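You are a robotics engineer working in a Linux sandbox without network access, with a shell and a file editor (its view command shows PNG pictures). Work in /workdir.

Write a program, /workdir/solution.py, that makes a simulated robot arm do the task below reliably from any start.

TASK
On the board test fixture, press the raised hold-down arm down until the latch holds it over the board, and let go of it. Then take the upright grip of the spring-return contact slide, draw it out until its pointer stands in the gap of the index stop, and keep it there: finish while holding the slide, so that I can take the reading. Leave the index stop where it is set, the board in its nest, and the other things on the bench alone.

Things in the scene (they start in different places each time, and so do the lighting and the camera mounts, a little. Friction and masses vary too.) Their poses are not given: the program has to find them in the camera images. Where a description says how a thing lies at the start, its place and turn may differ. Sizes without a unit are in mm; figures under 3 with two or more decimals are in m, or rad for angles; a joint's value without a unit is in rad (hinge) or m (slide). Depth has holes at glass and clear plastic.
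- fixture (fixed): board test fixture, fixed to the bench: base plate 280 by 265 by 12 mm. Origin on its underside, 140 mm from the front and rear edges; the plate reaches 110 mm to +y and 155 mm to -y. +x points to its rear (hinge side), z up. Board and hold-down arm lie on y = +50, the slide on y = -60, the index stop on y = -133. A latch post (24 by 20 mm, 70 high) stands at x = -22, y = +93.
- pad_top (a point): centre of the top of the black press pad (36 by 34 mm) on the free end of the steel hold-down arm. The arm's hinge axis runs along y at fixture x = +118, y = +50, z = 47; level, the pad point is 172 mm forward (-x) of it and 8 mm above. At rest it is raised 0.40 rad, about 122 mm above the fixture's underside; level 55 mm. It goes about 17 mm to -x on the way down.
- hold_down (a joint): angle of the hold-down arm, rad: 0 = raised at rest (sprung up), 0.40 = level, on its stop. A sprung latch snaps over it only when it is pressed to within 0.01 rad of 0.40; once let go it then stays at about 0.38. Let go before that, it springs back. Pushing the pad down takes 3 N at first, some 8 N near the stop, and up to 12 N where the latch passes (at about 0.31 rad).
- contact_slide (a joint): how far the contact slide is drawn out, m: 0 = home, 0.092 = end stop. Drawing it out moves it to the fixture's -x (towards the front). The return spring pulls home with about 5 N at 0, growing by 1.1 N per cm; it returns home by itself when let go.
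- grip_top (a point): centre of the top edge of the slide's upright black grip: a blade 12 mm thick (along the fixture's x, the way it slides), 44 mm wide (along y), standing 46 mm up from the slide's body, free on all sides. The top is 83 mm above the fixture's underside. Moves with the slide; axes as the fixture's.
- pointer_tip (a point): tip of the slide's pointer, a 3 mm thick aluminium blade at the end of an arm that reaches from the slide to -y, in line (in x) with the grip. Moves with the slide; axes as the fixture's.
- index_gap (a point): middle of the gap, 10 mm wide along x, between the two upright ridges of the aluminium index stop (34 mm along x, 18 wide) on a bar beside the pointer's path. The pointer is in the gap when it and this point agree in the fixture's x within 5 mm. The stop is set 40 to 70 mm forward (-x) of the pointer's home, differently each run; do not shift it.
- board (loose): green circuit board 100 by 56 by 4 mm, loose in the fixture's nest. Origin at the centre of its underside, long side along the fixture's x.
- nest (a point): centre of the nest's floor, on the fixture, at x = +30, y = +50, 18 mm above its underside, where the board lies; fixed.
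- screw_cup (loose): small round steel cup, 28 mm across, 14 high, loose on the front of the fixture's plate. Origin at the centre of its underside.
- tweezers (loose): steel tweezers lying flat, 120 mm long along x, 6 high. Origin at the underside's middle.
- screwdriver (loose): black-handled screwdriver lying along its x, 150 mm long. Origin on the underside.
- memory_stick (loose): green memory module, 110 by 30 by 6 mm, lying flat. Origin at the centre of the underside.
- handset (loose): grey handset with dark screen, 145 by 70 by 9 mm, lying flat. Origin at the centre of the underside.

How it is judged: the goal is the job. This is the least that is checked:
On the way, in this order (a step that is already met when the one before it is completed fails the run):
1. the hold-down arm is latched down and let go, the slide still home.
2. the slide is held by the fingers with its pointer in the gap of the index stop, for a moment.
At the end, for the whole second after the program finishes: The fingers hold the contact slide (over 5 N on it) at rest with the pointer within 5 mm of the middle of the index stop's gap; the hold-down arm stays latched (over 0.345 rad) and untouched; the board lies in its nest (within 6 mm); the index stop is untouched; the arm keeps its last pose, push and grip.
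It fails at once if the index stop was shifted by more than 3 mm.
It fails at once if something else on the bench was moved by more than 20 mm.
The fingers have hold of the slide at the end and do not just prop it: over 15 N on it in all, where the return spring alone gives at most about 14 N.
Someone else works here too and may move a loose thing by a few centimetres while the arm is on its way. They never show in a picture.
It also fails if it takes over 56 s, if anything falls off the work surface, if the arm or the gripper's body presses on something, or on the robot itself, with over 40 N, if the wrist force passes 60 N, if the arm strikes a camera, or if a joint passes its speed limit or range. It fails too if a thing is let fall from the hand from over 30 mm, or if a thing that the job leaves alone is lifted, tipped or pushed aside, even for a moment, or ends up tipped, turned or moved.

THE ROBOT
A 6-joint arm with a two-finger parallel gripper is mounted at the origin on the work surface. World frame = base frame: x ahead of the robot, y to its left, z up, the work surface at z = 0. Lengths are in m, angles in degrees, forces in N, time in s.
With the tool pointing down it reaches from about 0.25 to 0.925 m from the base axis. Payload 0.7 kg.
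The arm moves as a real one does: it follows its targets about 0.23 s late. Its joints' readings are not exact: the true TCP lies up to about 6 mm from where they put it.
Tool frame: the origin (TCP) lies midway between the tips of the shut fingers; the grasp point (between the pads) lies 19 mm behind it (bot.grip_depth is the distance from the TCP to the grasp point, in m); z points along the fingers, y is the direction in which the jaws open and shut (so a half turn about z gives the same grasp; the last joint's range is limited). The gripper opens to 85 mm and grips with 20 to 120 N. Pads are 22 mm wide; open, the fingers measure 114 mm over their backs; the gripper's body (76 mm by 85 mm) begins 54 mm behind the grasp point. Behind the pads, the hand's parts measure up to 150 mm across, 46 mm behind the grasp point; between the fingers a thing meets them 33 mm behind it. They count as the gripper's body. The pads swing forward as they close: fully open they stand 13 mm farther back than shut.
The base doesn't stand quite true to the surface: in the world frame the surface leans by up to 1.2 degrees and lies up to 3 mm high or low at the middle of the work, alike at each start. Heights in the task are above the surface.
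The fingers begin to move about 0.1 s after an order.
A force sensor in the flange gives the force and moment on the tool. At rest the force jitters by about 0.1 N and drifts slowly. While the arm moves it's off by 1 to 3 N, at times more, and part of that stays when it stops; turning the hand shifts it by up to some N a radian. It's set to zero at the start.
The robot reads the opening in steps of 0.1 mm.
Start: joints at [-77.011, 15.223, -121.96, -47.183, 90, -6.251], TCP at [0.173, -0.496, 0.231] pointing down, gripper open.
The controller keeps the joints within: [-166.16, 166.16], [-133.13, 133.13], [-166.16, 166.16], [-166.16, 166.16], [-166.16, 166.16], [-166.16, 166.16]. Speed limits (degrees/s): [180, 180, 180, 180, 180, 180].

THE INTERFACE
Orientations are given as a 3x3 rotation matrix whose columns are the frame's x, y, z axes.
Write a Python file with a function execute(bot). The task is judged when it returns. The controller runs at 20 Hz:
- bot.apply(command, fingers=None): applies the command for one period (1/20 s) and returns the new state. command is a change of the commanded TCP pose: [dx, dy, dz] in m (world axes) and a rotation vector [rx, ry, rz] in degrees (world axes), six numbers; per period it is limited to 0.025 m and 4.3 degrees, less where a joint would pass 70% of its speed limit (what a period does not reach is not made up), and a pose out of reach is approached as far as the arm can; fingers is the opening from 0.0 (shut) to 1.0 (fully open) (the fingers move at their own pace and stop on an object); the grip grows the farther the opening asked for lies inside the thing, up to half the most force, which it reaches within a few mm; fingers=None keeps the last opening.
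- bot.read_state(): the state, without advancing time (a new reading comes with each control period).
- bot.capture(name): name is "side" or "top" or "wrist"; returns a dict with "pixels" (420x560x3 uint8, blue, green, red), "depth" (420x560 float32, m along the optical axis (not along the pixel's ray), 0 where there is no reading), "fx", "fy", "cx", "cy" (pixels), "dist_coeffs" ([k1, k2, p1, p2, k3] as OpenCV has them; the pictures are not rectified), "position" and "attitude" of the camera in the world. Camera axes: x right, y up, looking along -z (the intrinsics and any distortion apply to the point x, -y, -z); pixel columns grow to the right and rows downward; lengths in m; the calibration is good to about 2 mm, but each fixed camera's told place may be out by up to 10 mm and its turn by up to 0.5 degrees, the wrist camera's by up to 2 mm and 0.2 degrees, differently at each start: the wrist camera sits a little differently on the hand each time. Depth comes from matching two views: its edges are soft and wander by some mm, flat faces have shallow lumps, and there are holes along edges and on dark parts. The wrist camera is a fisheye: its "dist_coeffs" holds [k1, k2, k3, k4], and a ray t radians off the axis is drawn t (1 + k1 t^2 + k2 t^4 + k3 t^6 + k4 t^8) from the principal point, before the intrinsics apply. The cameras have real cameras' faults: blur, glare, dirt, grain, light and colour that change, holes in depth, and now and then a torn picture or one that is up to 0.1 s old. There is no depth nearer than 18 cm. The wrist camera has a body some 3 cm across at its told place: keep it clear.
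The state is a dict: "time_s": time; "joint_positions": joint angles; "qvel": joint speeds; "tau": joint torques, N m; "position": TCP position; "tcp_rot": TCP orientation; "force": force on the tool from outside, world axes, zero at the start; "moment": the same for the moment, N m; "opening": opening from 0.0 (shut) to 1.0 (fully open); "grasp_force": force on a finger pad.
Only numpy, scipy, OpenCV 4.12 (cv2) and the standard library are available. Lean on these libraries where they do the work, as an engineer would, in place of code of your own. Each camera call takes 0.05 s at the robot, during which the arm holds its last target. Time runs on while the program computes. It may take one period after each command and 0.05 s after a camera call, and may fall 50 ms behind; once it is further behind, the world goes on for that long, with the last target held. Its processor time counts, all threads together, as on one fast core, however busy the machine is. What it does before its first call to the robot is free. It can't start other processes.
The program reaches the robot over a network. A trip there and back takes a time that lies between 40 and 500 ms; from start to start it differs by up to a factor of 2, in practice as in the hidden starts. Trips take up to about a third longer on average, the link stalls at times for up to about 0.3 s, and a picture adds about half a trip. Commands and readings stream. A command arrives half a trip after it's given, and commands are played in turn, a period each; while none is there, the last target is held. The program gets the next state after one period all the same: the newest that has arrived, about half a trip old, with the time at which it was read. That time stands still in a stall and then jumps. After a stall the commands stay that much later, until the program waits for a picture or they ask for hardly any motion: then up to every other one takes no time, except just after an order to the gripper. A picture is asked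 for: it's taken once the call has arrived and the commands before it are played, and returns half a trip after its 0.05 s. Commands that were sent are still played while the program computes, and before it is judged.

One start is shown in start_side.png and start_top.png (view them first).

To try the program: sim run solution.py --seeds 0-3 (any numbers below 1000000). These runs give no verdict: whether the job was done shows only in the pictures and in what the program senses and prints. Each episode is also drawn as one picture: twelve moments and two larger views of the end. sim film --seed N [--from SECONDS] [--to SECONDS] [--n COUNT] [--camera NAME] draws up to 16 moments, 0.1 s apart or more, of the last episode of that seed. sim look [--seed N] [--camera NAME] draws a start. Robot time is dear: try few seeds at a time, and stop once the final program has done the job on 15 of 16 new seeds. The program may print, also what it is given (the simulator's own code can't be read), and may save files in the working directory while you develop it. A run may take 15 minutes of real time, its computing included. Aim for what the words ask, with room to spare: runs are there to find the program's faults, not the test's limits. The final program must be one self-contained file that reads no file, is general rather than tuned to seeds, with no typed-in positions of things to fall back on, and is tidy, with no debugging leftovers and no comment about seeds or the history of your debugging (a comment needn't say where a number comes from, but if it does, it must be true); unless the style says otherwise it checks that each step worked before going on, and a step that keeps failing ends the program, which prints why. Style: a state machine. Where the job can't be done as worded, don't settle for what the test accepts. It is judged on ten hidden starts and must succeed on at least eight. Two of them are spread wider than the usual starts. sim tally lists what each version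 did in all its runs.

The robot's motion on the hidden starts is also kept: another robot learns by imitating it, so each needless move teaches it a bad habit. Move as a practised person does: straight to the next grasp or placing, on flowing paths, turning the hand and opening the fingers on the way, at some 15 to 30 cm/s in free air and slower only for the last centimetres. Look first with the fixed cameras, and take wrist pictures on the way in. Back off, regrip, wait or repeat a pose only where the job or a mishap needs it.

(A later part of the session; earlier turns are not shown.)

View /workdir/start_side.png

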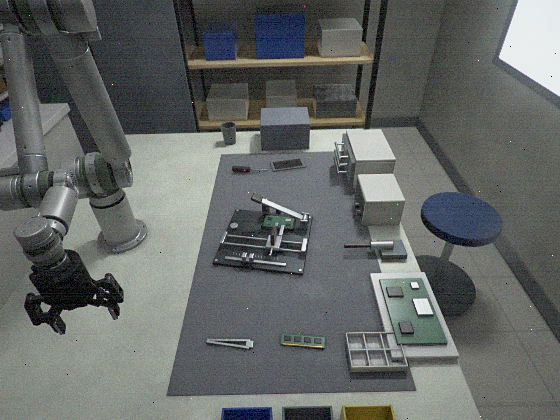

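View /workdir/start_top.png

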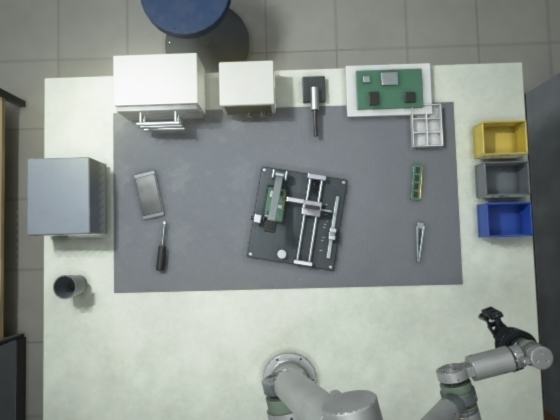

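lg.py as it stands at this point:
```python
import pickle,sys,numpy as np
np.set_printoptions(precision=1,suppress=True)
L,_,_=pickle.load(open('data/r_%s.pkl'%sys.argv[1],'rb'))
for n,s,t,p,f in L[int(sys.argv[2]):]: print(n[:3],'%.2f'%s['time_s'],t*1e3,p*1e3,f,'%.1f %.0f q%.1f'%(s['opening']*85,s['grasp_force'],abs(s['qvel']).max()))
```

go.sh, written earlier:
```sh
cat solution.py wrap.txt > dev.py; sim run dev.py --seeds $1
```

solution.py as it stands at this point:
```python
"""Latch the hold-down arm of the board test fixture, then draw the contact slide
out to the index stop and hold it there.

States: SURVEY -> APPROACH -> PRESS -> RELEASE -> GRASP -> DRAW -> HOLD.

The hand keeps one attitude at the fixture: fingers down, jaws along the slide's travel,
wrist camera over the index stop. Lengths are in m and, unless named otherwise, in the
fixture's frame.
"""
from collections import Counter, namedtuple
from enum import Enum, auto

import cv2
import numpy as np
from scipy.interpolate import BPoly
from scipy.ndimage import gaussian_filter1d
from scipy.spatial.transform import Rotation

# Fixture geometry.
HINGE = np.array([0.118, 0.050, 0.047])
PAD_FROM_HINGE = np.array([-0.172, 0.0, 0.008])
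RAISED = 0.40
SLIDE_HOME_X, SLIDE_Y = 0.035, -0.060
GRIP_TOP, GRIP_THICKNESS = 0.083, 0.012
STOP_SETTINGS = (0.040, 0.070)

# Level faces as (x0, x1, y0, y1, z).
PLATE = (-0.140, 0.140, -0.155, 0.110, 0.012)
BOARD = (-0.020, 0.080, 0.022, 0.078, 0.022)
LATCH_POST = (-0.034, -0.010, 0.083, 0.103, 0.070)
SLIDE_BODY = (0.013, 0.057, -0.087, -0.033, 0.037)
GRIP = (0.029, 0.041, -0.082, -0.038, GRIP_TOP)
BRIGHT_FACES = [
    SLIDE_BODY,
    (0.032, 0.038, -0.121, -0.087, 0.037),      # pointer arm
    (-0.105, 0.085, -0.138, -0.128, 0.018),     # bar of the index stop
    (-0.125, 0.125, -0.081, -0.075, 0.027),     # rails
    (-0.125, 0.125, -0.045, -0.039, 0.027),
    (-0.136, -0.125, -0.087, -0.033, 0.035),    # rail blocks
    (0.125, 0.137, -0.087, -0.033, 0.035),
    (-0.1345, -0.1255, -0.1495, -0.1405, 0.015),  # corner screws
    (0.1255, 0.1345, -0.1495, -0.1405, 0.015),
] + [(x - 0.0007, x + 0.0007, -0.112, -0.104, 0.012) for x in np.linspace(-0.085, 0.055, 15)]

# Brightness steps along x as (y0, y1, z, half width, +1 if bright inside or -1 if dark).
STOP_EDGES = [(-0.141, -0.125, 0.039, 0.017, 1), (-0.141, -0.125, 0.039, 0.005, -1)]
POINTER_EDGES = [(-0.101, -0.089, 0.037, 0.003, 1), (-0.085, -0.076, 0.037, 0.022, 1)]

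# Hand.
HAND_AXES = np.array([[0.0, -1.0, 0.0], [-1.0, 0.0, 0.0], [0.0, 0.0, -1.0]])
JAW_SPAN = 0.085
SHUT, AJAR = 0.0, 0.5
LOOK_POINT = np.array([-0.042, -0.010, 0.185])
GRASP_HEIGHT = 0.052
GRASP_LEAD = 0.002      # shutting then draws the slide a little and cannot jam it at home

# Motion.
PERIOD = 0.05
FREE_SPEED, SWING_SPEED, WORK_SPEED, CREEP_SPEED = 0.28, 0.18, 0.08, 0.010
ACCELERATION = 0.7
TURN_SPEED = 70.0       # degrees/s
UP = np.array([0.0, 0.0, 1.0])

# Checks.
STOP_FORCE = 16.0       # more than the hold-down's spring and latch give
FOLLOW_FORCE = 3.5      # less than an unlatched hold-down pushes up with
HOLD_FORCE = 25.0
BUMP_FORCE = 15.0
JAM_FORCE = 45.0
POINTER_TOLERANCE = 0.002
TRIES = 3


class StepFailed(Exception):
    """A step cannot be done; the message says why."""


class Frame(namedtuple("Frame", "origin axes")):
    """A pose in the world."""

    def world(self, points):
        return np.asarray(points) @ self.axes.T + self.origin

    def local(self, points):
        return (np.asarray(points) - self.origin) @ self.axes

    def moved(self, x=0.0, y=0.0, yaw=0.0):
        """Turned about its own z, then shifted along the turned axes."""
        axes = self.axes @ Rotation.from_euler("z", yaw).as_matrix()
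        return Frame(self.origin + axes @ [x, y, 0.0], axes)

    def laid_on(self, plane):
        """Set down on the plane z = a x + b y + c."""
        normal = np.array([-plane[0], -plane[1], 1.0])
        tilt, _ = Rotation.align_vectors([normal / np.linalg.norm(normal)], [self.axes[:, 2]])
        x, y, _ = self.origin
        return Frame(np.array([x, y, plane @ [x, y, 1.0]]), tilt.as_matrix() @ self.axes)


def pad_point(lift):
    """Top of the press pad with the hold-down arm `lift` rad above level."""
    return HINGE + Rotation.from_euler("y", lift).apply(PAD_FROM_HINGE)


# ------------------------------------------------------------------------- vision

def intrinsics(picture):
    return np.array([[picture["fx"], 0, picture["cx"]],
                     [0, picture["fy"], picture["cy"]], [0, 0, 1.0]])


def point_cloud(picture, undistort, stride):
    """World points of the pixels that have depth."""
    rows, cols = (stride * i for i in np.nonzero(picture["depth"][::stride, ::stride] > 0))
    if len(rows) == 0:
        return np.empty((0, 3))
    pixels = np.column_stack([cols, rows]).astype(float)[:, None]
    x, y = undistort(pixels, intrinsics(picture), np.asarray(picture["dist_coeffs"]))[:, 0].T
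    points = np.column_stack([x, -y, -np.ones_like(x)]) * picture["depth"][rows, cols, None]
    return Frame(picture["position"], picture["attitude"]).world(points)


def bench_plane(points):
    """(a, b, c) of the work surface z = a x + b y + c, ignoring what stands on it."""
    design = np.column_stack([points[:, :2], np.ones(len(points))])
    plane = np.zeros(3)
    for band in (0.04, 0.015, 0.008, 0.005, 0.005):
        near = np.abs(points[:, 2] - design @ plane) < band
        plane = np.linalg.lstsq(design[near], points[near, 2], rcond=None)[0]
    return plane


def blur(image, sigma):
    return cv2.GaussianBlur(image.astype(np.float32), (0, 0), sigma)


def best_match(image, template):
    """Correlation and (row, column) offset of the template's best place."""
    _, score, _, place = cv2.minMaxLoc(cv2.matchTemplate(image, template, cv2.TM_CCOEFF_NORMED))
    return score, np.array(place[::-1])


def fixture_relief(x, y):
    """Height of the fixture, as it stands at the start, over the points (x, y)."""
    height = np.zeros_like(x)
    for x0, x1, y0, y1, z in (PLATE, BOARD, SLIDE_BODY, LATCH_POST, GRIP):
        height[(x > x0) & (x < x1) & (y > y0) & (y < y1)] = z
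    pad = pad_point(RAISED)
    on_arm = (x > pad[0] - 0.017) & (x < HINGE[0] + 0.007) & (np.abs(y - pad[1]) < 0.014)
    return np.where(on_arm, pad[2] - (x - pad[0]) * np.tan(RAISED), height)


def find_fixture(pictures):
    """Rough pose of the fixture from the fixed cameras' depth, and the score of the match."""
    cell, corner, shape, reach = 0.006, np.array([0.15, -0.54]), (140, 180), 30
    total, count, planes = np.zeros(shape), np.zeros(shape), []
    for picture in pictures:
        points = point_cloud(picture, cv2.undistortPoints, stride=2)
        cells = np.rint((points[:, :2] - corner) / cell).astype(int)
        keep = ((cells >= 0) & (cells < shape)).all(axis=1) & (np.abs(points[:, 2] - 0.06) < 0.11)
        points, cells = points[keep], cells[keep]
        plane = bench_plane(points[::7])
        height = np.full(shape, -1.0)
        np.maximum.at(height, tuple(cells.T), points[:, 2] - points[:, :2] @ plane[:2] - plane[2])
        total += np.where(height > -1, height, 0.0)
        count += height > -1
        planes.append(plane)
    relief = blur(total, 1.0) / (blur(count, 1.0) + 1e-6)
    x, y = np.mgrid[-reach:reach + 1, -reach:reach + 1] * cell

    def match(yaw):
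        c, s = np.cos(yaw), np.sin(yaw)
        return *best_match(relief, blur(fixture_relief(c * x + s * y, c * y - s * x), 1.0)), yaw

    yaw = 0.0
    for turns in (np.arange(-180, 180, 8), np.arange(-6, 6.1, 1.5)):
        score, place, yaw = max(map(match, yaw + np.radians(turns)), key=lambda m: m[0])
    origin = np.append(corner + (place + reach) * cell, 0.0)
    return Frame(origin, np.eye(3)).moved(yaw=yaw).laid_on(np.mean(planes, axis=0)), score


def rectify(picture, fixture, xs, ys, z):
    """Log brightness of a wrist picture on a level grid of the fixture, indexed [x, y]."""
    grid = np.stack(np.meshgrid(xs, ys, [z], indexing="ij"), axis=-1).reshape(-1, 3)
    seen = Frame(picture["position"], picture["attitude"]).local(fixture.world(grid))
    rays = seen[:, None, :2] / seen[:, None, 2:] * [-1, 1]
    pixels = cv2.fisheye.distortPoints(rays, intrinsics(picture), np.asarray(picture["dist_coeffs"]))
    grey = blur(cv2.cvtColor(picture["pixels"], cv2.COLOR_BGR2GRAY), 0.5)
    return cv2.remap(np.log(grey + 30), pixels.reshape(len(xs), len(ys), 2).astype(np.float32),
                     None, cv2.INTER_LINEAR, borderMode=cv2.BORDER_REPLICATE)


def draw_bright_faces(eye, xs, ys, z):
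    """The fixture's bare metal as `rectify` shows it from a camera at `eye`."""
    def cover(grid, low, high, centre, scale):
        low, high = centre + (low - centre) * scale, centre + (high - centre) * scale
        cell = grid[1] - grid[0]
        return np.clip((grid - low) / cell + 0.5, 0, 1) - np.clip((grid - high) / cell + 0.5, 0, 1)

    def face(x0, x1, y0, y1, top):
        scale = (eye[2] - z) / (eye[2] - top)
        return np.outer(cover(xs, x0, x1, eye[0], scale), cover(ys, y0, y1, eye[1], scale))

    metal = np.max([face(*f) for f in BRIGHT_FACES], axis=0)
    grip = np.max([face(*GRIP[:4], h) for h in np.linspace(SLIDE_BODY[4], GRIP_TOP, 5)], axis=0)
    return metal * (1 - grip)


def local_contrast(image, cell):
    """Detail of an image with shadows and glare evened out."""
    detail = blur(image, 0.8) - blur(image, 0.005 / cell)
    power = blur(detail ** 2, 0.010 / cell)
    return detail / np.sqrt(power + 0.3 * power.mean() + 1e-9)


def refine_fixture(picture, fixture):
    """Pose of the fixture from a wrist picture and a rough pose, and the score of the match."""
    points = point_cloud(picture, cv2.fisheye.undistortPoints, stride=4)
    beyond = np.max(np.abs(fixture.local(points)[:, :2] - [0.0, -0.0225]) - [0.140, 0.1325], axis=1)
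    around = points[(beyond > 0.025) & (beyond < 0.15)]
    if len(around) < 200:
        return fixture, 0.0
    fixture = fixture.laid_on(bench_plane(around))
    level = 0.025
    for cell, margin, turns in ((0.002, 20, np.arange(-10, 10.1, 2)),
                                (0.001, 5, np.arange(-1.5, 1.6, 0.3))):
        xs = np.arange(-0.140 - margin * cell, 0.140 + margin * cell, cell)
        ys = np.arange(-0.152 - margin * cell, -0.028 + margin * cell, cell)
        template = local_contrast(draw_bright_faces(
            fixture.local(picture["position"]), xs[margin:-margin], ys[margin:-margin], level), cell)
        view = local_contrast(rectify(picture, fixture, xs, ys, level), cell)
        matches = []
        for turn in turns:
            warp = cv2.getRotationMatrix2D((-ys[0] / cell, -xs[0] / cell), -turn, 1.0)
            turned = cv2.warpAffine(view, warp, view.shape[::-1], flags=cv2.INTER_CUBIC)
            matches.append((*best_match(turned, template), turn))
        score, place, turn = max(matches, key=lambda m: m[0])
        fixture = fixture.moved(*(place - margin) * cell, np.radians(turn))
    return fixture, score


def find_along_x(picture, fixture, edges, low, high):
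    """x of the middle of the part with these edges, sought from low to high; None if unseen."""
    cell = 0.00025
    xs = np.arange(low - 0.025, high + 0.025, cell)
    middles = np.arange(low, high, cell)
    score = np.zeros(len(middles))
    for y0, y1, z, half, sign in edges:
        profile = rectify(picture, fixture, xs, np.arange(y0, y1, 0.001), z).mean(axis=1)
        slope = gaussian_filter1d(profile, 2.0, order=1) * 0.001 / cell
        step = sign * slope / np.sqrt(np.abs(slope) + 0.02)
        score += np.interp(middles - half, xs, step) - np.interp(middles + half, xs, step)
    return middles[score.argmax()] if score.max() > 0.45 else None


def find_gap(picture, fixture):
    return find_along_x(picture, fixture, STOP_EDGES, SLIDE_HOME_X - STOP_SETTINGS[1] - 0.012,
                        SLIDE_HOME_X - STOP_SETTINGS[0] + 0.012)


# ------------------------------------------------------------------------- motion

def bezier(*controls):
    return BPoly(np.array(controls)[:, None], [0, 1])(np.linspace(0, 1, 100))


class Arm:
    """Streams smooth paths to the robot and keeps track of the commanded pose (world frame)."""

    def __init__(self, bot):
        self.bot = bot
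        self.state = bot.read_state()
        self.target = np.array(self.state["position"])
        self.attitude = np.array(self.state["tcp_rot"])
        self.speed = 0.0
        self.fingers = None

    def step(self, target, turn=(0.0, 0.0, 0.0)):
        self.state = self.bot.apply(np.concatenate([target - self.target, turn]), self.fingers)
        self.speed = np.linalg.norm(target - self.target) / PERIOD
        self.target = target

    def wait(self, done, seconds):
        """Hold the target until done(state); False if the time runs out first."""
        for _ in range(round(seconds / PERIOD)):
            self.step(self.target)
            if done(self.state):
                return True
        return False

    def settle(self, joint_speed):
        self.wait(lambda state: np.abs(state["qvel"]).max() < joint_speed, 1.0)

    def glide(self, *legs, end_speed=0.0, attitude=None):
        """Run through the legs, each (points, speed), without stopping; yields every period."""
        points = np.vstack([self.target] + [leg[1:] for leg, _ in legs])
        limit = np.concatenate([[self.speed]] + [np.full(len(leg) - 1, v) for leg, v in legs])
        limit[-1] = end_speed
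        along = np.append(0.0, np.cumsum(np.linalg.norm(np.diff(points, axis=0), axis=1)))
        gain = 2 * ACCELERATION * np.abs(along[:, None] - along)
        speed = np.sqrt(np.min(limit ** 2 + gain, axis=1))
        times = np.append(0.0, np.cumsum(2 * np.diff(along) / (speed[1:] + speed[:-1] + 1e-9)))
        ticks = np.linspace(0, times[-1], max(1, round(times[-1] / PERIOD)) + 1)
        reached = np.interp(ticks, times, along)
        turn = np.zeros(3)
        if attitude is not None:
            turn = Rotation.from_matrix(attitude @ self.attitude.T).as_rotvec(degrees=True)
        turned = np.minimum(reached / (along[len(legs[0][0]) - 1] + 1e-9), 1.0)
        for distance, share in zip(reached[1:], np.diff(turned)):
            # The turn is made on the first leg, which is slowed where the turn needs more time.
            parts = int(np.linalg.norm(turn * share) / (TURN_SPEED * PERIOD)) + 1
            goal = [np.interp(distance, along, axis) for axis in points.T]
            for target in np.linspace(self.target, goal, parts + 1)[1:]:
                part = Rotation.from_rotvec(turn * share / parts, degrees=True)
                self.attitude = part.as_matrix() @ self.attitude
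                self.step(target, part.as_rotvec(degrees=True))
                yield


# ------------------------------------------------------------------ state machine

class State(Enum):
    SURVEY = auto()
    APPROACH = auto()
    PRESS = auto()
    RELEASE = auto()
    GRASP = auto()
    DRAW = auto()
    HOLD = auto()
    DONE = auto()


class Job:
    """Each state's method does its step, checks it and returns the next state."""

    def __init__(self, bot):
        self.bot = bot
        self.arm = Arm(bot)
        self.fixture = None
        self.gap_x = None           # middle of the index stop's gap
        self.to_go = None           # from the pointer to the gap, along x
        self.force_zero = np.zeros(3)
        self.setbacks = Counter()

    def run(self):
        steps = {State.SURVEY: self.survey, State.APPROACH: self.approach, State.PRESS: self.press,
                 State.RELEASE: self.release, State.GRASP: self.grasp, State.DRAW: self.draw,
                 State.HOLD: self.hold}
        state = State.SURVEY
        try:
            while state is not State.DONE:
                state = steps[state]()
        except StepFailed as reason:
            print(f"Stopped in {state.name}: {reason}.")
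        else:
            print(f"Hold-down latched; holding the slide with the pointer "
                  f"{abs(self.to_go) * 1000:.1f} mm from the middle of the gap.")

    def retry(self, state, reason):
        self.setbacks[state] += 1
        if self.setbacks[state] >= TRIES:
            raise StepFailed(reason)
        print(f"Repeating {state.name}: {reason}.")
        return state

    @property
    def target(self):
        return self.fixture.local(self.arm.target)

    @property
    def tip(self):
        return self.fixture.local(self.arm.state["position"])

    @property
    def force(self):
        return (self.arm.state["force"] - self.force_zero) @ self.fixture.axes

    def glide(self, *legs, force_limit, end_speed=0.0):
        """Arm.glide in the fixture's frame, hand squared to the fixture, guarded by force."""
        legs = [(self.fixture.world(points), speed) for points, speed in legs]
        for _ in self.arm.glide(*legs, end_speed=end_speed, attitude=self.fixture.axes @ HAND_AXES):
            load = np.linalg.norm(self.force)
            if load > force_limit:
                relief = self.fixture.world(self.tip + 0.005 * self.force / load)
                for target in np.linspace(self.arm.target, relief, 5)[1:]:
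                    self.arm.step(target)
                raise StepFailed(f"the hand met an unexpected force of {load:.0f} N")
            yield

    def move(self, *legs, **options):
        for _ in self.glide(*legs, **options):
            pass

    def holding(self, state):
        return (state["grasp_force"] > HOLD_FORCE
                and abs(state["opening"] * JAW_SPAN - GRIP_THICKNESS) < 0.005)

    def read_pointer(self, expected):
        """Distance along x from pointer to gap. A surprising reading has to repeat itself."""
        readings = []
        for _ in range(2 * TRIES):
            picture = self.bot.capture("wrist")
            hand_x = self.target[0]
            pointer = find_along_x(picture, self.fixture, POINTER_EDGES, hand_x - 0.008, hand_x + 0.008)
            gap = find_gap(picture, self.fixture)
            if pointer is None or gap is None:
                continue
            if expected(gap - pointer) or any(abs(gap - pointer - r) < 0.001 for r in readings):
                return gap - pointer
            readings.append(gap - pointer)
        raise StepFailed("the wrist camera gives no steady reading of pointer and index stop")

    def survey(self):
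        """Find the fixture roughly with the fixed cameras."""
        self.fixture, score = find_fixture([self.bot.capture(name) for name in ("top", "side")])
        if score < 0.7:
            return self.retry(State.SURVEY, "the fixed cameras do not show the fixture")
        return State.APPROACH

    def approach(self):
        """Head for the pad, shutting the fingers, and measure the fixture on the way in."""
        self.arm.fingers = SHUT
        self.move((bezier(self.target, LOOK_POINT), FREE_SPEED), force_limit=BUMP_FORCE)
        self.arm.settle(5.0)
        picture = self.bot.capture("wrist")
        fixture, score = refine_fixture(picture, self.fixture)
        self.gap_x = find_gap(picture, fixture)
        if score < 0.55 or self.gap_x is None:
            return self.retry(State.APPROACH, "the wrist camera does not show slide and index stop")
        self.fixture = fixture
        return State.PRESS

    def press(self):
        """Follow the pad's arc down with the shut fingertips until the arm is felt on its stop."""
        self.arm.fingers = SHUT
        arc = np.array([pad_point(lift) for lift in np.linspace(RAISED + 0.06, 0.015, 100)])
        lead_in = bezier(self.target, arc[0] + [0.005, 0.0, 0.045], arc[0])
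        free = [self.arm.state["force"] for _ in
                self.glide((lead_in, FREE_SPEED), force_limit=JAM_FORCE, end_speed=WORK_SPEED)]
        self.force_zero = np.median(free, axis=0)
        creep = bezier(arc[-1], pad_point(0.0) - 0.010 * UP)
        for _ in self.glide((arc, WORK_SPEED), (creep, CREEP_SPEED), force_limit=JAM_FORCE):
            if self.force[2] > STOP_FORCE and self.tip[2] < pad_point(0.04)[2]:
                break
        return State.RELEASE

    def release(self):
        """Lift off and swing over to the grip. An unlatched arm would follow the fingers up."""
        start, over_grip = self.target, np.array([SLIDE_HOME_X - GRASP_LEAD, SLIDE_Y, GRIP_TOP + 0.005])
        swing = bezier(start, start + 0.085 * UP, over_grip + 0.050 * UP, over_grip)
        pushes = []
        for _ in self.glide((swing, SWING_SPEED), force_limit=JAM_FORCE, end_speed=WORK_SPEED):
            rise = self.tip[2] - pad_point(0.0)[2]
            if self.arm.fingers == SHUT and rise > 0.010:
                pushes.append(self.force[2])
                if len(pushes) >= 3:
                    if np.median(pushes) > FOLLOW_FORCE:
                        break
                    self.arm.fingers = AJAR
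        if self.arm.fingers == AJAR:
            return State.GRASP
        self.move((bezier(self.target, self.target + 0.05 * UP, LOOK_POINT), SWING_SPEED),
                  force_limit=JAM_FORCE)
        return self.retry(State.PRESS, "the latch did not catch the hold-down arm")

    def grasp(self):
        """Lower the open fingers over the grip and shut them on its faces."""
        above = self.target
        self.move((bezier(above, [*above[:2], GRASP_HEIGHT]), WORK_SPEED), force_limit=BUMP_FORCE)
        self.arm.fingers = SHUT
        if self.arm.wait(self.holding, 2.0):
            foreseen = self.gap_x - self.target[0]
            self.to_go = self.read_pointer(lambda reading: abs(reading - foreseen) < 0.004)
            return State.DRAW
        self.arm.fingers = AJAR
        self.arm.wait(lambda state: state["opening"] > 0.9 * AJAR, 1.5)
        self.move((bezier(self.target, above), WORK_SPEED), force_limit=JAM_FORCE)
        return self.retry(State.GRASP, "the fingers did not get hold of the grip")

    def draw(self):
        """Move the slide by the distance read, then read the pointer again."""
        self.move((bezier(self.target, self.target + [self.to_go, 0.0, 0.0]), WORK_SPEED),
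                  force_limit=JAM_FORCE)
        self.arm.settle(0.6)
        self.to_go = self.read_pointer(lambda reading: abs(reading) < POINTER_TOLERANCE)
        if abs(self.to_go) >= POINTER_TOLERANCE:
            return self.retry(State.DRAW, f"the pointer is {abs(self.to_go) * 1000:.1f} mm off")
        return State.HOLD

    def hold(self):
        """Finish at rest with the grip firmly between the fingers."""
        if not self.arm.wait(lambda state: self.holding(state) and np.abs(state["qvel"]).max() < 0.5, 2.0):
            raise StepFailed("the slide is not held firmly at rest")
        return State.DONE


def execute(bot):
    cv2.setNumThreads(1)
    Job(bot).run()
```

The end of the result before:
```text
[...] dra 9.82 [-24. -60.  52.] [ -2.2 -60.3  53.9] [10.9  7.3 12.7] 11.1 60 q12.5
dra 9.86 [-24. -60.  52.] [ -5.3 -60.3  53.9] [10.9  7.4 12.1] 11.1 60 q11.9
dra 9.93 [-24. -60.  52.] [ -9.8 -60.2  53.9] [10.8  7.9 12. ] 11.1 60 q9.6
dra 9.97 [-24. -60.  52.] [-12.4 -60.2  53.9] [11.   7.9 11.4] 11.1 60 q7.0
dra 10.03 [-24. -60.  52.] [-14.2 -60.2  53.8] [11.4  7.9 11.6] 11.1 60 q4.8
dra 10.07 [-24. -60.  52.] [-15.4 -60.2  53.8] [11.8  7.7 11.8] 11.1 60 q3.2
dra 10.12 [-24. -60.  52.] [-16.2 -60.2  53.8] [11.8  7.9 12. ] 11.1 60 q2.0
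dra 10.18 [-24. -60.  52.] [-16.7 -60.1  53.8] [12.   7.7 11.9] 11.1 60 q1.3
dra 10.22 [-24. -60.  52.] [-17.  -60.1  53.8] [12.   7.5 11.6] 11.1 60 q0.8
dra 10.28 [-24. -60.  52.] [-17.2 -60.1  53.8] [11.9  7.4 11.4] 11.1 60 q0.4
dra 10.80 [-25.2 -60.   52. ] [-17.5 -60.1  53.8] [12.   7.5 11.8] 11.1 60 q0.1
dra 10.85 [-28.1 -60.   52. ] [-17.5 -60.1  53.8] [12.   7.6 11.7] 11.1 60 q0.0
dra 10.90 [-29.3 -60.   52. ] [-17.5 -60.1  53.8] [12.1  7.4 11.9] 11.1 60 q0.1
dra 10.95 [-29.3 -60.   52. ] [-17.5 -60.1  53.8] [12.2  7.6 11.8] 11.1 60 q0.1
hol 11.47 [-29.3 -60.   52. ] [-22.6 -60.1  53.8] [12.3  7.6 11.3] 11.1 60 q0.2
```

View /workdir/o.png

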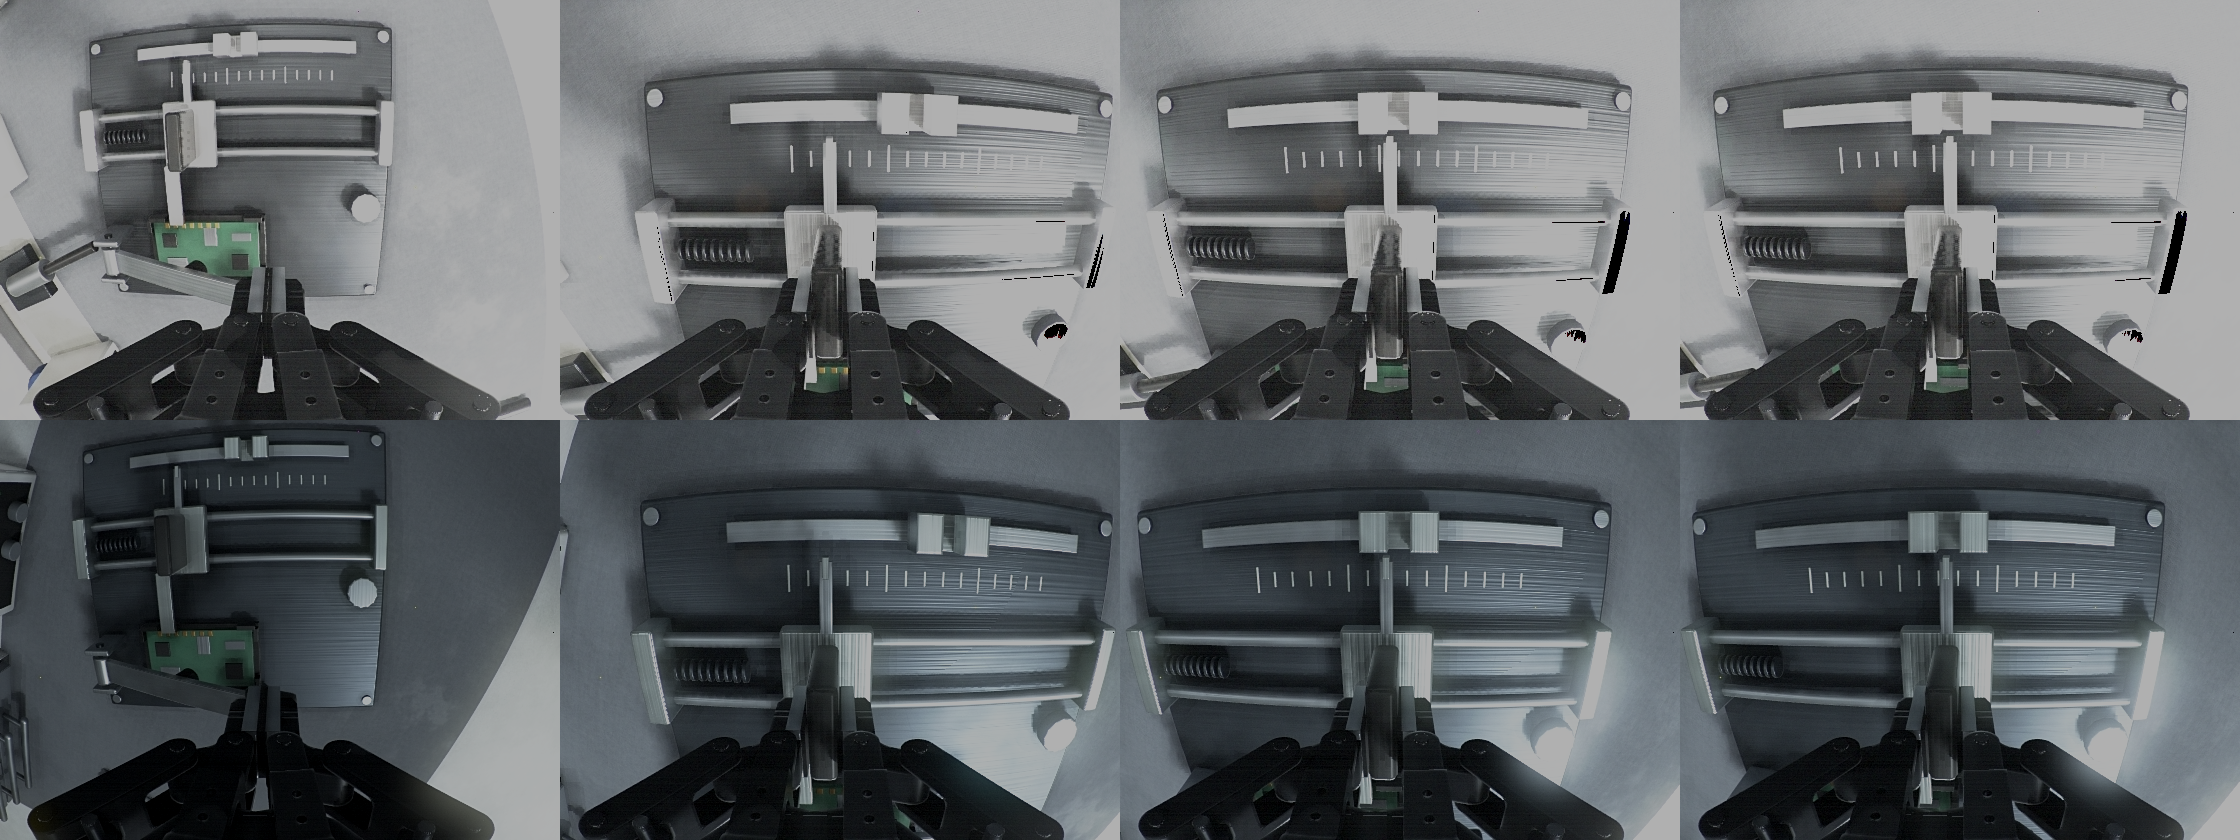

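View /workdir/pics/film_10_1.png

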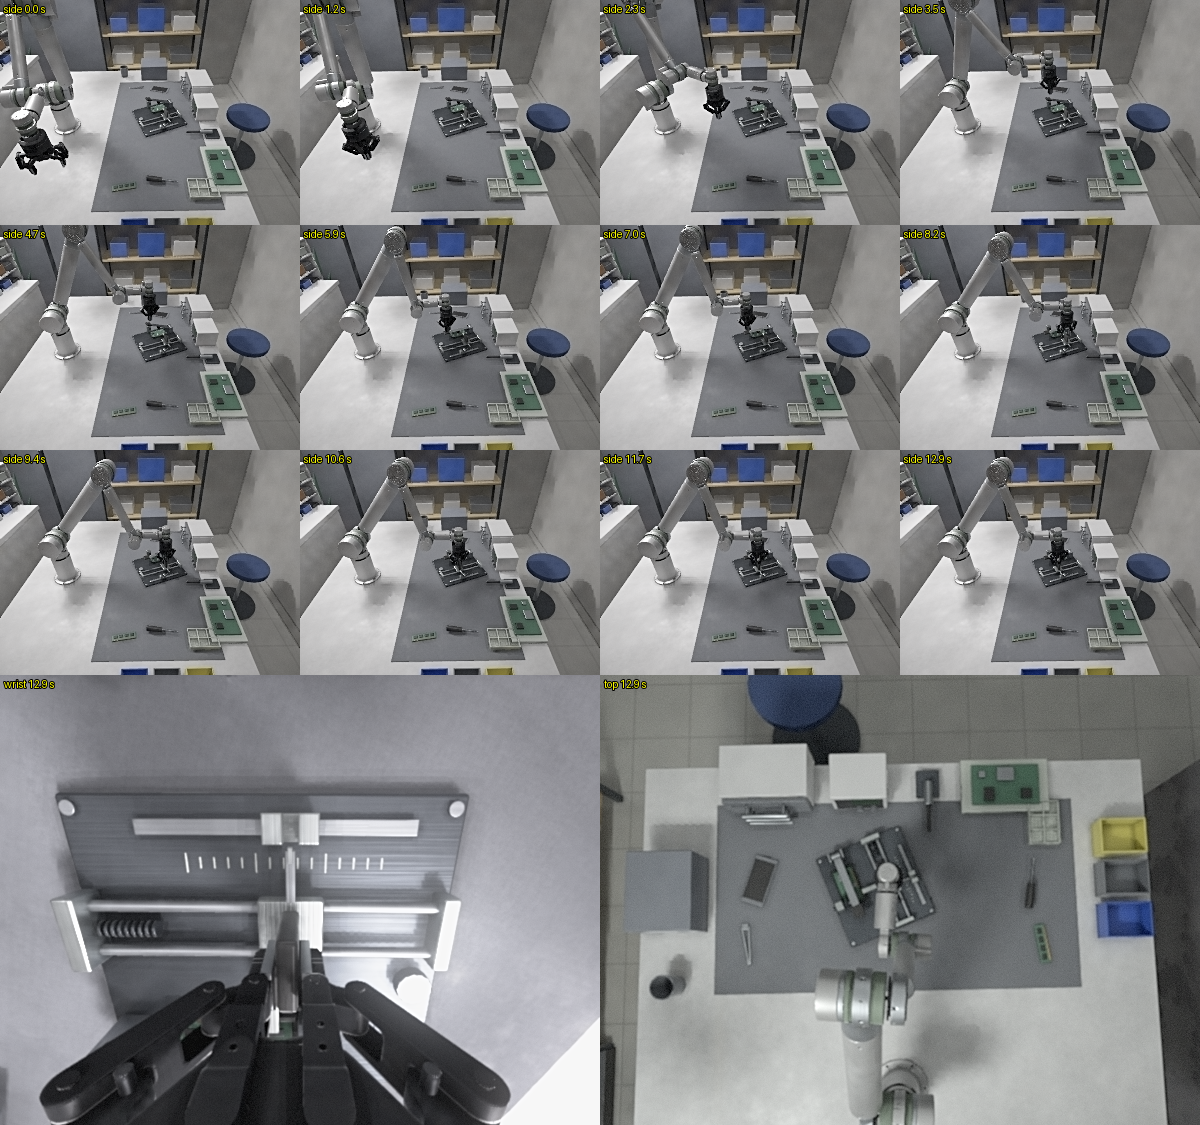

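```bash
cd /workdir; python3 lg.py 396232 85 | awk 'NR<22 || (NR>55 && NR%2==0)'
python3 - <<'E'
s=open('solution.py').read()
def rep(a,b):
    global s
    assert s.count(a)==1,a
    s=s.replace(a,b)
def block(a,b,new):
    global s
    i=s.index(a);j=s.index(b,i);s=s[:i]+new+s[j:]
rep("import BPoly","import BPoly, CubicHermiteSpline")
rep("[-0.042, -0.010, 0.185])","[-0.038, -0.025, 0.185])\nLOOK_AGAIN = np.array([0.030, -0.020, 0.0])     # moves glare and dirt across the picture")
rep("GRASP_LEAD = 0.002","GRASP_LEAD = 0.006")
rep("UP = np","REACTION = 0.35         # s from a command until the readings show it\nUP = np")
rep('''        self.wait(lambda state: np.abs(state["qvel"]).max() < joint_speed, 1.0)''',
'''        """Let the arm catch up with its target until no joint is faster than this."""
        self.wait(lambda state: False, REACTION - PERIOD)
        self.wait(lambda state: np.abs(state["qvel"]).max() < joint_speed, 1.0)''')
rep("        gain = 2","        if along[-1] < 1e-4:\n            return\n        gain = 2")
rep("np.interp(ticks, times, along)","CubicHermiteSpline(times, along, speed)(ticks)")
rep(" + speed[:-1] + 1e-9)"," + speed[:-1])")
rep("(along[len(legs[0][0]) - 1] + 1e-9)","along[len(legs[0][0]) - 1]")
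block("    def read_pointer","    def survey",'''    def read_pointer(self):
        """Update pointer and gap from the wrist camera; False if it gives no steady reading.

        A reading counts if it agrees with what was known or with another reading."""
        known = [(self.pointer_offset, self.gap_x)]
        for _ in range(TRIES):
            picture = self.bot.capture("wrist")
            self.arm.state = self.bot.read_state()
            hand_x = self.tip[0]
            pointer = find_along_x(picture, self.fixture, POINTER_EDGES, hand_x - 0.008, hand_x + 0.008)
            gap = find_gap(picture, self.fixture)
            if pointer is None or gap is None:
                continue
            reading = (pointer - hand_x, gap)
            if any(np.allclose(reading, other, atol=0.003) for other in known):
                self.pointer_offset, self.gap_x = reading
                return True
            known.append(reading)
        return False

''')
rep("        self.to_go = None           # from the pointer to the gap, along x\n","        self.pointer_offset = 0.0   # along x, from the fingertips to the held slide's pointer\n")
rep("    def glide(self, *legs, force_limit",'''    @property
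    def to_go(self):
        """Along x, from the held slide's pointer to the gap."""
        return self.gap_x - self.tip[0] - self.pointer_offset

    def glide(self, *legs, force_limit''')
rep("        self.move((bezier(self.target, LOOK_POINT), FREE","        look_point = LOOK_POINT + self.setbacks[State.APPROACH] * LOOK_AGAIN\n        self.move((bezier(self.target, look_point), FREE")
rep("RAISED + 0.06, 0.015, 100","RAISED + 0.06, 0.0, 100")
block("        creep = bezier","    def release",'''        self.move((arc, WORK_SPEED), force_limit=JAM_FORCE, end_speed=CREEP_SPEED)
        # The push is set by how far the target leads the fingertips, so late readings cannot raise it.
        for lead in np.linspace(*PRESS_LEAD, round(3.0 / PERIOD)):
            if self.force[2] > STOP_FORCE and self.tip[2] < pad_point(0.04)[2]:
                return State.RELEASE
            if self.tip[2] < pad_point(-0.05)[2]:
                break
            drop = np.clip(self.target[2] - self.tip[2] + lead, 0.0, CREEP_SPEED * PERIOD)
            self.arm.step(self.fixture.world(self.target - drop * UP))
        return self.press_again("the hold-down arm was not felt on its stop")

    def press_again(self, reason):
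        self.move((bezier(self.target, self.target + 0.06 * UP, LOOK_POINT), SWING_SPEED),
                  force_limit=JAM_FORCE)
        self.retry(State.PRESS, reason)
        return State.APPROACH

''')
block("        self.move((bezier(self.target, self.target + 0.05","    def grasp",'''        return self.press_again("the latch did not catch the hold-down arm")

''')
rep("GRASP_HEIGHT = ","PRESS_LEAD = (0.004, 0.007)\nGRASP_HEIGHT = ")
block("            foreseen","            return State.DRAW","            self.read_pointer()\n")
block("        self.move((bezier(self.target, self.target + [self.to_go","        if abs(self.to_go) >=",'''        stroke = self.to_go * (1 + ARM_YIELD)
        self.move((bezier(self.target, self.target + [stroke, 0.0, 0.0]), WORK_SPEED),
                  force_limit=JAM_FORCE)
        self.arm.settle(1.0)
        if not self.read_pointer():
            print("The pointer cannot be made out here; going by the earlier pictures.")
''')
rep("\n# Motion.","ARM_YIELD = 0.07        # share of a draw that is lost to the arm giving under the spring\n\n# Motion.")
open('solution.py','w').write(s)
E
cat >> wrap.txt <<'E'
        G=[l for l in L if l[0]=='grasp'][-1];print('   graspF',G[4].round(1),'sag g %.1f e %.1f'%((G[3][0]-G[2][0])*1e3,(L[-1][3][0]-L[-1][2][0])*1e3),'off %.1f togo %.1f'%(j.pointer_offset*1e3,j.to_go*1e3),'npress',sum(l[0]=='press' for l in L))
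E
sh go.sh 0-5
```

```text
pre 4.85 [-53.8  50.   58.8] [-48.7  50.9  84.2] [1.9 4.8 6. ] -0.0 3 q15.1
pre 4.90 [-53.9  50.   57.4] [-49.5  50.9  80.3] [1.4 5.3 6.7] -0.0 3 q14.8
pre 4.95 [-53.9  50.   56.9] [-50.1  50.8  76.5] [-0.9  4.3 11.1] -0.0 5 q15.6
pre 5.00 [-53.9  50.   56.4] [-50.8  50.8  72.7] [-1.3  4.  11.5] 0.0 6 q14.0
pre 5.05 [-53.9  50.   55.9] [-51.3  50.8  69.1] [-1.6  4.1 12.4] 0.0 6 q12.4
pre 5.10 [-53.9  50.   55.4] [-51.7  50.8  65.9] [-1.1  4.2  9.7] 0.0 5 q8.8
pre 5.15 [-53.9  50.   54.9] [-52.1  50.8  63.2] [-0.1  4.4  8.5] -0.0 4 q7.2
pre 5.21 [-53.9  50.   54.4] [-52.3  50.8  61. ] [0.8 4.7 8.4] -0.0 4 q5.3
pre 5.26 [-53.9  50.   53.9] [-52.4  50.8  59.6] [1.6 5.  7.4] -0.0 4 q3.9
pre 5.30 [-53.9  50.   53.4] [-52.5  50.8  58.7] [2.2 5.7 5.8] -0.0 3 q3.0
pre 5.35 [-53.9  50.   52.9] [-52.6  50.8  57.7] [2.4 5.3 4.9] -0.0 2 q2.5
pre 5.41 [-53.9  50.   52.4] [-53.2  50.2  56.4] [3.4 3.7 5.7] -0.0 4 q3.5
pre 5.46 [-53.9  50.   51.9] [-53.1  50.2  56. ] [-0.4  2.4  8.8] -0.0 4 q1.7
pre 5.51 [-53.9  50.   51.4] [-53.1  50.2  55.5] [-0.5  2.8  8.8] -0.0 4 q1.8
pre 5.55 [-53.9  50.   50.9] [-53.2  50.2  55.2] [-0.4  3.2  9.1] -0.0 4 q1.6
pre 5.60 [-53.9  50.   50.4] [-53.2  50.2  54.7] [-0.8  3.1  8.7] -0.0 4 q1.8
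pre 5.65 [-53.9  50.   49.9] [-53.2  50.2  54.2] [-1.2  3.5  9. ] 0.0 4 q1.6
pre 5.70 [-54.   50.   49.4] [-53.2  50.2  53.6] [-1.1  3.7  8.8] 0.0 4 q1.7
pre 5.75 [-54.   50.   48.9] [-53.3  50.2  53.1] [-0.9  3.9  9. ] 0.0 4 q1.6
pre 5.80 [-54.   50.   48.4] [-53.3  50.2  52.6] [-2.   4.2 10.6] 0.0 5 q2.1
pre 5.84 [-54.   50.   47.9] [-53.2  50.2  52.4] [-4.8  3.6 15.4] 0.0 8 q2.3
gra 7.60 [ 33.  -60.   52.9] [ 32.7 -59.5  77.3] [ 0.3  0.9 -0.2] 42.5 0 q12.1
gra 7.71 [ 33. -60.  52.] [ 34.1 -59.7  69.2] [-0.1  1.  -0. ] 42.5 0 q11.6
gra 7.80 [ 33. -60.  52.] [ 34.9 -59.8  62.5] [0.2 1.1 0. ] 42.5 0 q9.2
gra 7.90 [ 33. -60.  52.] [ 35.2 -59.9  57.2] [0.2 1.1 0. ] 35.4 0 q5.2
gra 8.00 [ 33. -60.  52.] [ 34.4 -60.1  54.5] [0.  0.6 0.1] 20.5 0 q2.3
gra 8.10 [ 33. -60.  52.] [ 34.8 -60.1  54.2] [ 4.9  1.8 -0. ] 11.0 61 q0.5
dra 8.38 [ 29.4 -60.   52. ] [ 35.  -60.1  54.2] [5.4 1.3 5.7] 11.0 62 q0.5
dra 8.48 [ 21.4 -60.   52. ] [ 35.  -60.1  54.2] [5.7 1.3 5.9] 11.0 62 q0.5
dra 8.59 [ 13.3 -60.   52. ] [ 34.3 -60.1  54.2] [ 6.1  2.1 12. ] 11.0 63 q5.9
dra 8.68 [  5.1 -60.   52. ] [ 32.2 -60.1  54.1] [ 6.8  4.3 20. ] 11.0 64 q8.2
dra 8.78 [ -2.9 -60.   52. ] [ 26.4 -60.1  54.1] [ 8.1  7.7 20. ] 11.0 64 q12.0
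dra 8.88 [ -6.5 -60.   52. ] [ 19.1 -60.1  54.1] [ 8.1 10.4 18.8] 11.0 64 q13.1
dra 8.99 [ -6.5 -60.   52. ] [ 10.9 -60.   54.1] [ 9.1 13.1 19. ] 11.0 64 q12.7
dra 9.08 [ -6.5 -60.   52. ] [  5.1 -60.   54.1] [ 8.8 15.2 18. ] 11.0 64 q8.7
dra 9.18 [ -6.5 -60.   52. ] [  1.5 -60.   54. ] [ 9.7 17.1 17.6] 11.0 64 q4.0
dra 9.28 [ -6.5 -60.   52. ] [ -0.1 -60.   54. ] [ 9.9 17.7 17.8] 11.0 64 q1.7
dra 9.38 [ -6.5 -60.   52. ] [ -0.7 -60.   54. ] [10.2 18.3 17.4] 11.0 64 q0.7
dra 9.88 [ -7.3 -60.   52. ] [ -1.1 -60.   54. ] [10.2 17.9 17.4] 11.0 64 q0.0
dra 9.98 [-10. -60.  52.] [ -1.1 -60.   54. ] [10.2 18.1 17.4] 11.0 64 q0.0
hol 10.43 [-10. -60.  52.] [ -4.3 -59.9  54. ] [10.7 19.4 17.2] 11.0 63 q0.4
seed 0: ran (11.14 s)
  peaks (forces smoothed over 0.04 s; joint_speed as a share of its limit): {'wrist_N': 33.52, 'joint_speed': 0.3}
  printed:
    Hold-down latched; holding the slide with the pointer 1.6 mm from the middle of the gap.
    id 396232 pose [ 0.573 -0.081  0.002] -22 gap -4.7 pics 5 minz 51.5 Fz 30.6 rise [-0.6, -0.1, 0.2] endF [10.2 17.4 16.3] grip 63
       graspF [6.  1.4 2.7] sag g 2.8 e 7.1 off -0.7 togo -1.6 npress 55
seed 1: ran (12.0 s)
  peaks (forces smoothed over 0.04 s; joint_speed as a share of its limit): {'wrist_N': 31.27, 'joint_speed': 0.21}
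  printed:
    Hold-down latched; holding the slide with the pointer 0.8 mm from the middle of the gap.
    id 373714 pose [0.566 0.084 0.003] 22 gap -20.7 pics 5 minz 53.2 Fz 30.1 rise [-1.0, -0.3, 0.6] endF [12.4  7.9 12.2] grip 62
       graspF [5.3 5.4 1.6] sag g 1.5 e 7.0 off 1.8 togo -0.8 npress 53
seed 2: ran (10.95 s)
  peaks (forces smoothed over 0.04 s; joint_speed as a share of its limit): {'wrist_N': 28.3, 'joint_speed': 0.3}
  printed:
    Hold-down latched; holding the slide with the pointer 0.1 mm from the middle of the gap.
    id 388614 pose [ 0.573 -0.053 -0.   ] -19 gap -9.0 pics 5 minz 54.4 Fz 27.2 rise [-1.7, -1.8, -0.4] endF [10.6 15.4 16.2] grip 63
       graspF [5.4 0.8 1.7] sag g 2.6 e 6.5 off -0.7 togo 0.1 npress 51
seed 3: ran (11.98 s)
  peaks (forces smoothed over 0.04 s; joint_speed as a share of its limit): {'wrist_N': 31.6, 'joint_speed': 0.23}
  printed:
    Hold-down latched; holding the slide with the pointer 1.0 mm from the middle of the gap.
    id 401179 pose [ 0.555 -0.091  0.001] 5 gap -20.2 pics 5 minz 52.2 Fz 29.8 rise [-0.6, -0.5, -0.2] endF [11.7  8.5 15.2] grip 63
       graspF [5.9 6.5 3.7] sag g 2.3 e 7.3 off 0.3 togo -1.0 npress 61
seed 4: ran (11.8 s)
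  peaks (forces smoothed over 0.04 s; joint_speed as a share of its limit): {'wrist_N': 30.57, 'joint_speed': 0.29}
  printed:
    Hold-down latched; holding the slide with the pointer 0.1 mm from the middle of the gap.
    id 375585 pose [ 0.586 -0.059 -0.   ] -19 gap -19.5 pics 5 minz 54.5 Fz 28.3 rise [-1.5, -0.4, 0.1] endF [12.  21.2 16.2] grip 63
       graspF [5.4 1.3 1. ] sag g 2.7 e 6.7 off 0.0 togo 0.1 npress 56
seed 5: ran (11.74 s)
  peaks (forces smoothed over 0.04 s; joint_speed as a share of its limit): {'wrist_N': 32.4, 'joint_speed': 0.29}
  printed:
    Hold-down latched; holding the slide with the pointer 1.2 mm from the middle of the gap.
    id 385779 pose [0.508 0.021 0.002] -10 gap -11.5 pics 5 minz 53.5 Fz 30.0 rise [-0.7, -0.1, -0.0] endF [11.4  5.  19.3] grip 63
       graspF [5.  1.6 7.7] sag g 2.6 e 6.8 off -0.5 togo -1.2 npress 59
seed 0 drawn, picture: /workdir/pics/film_16_0.png
seed 1 drawn, picture: /workdir/pics/film_16_1.png
seed 2 drawn, picture: /workdir/pics/film_16_2.png
seed 3 drawn, picture: /workdir/pics/film_16_3.png
seed 4 drawn, picture: /workdir/pics/film_16_4.png
seed 5 drawn, picture: /workdir/pics/film_16_5.png
6 run
```

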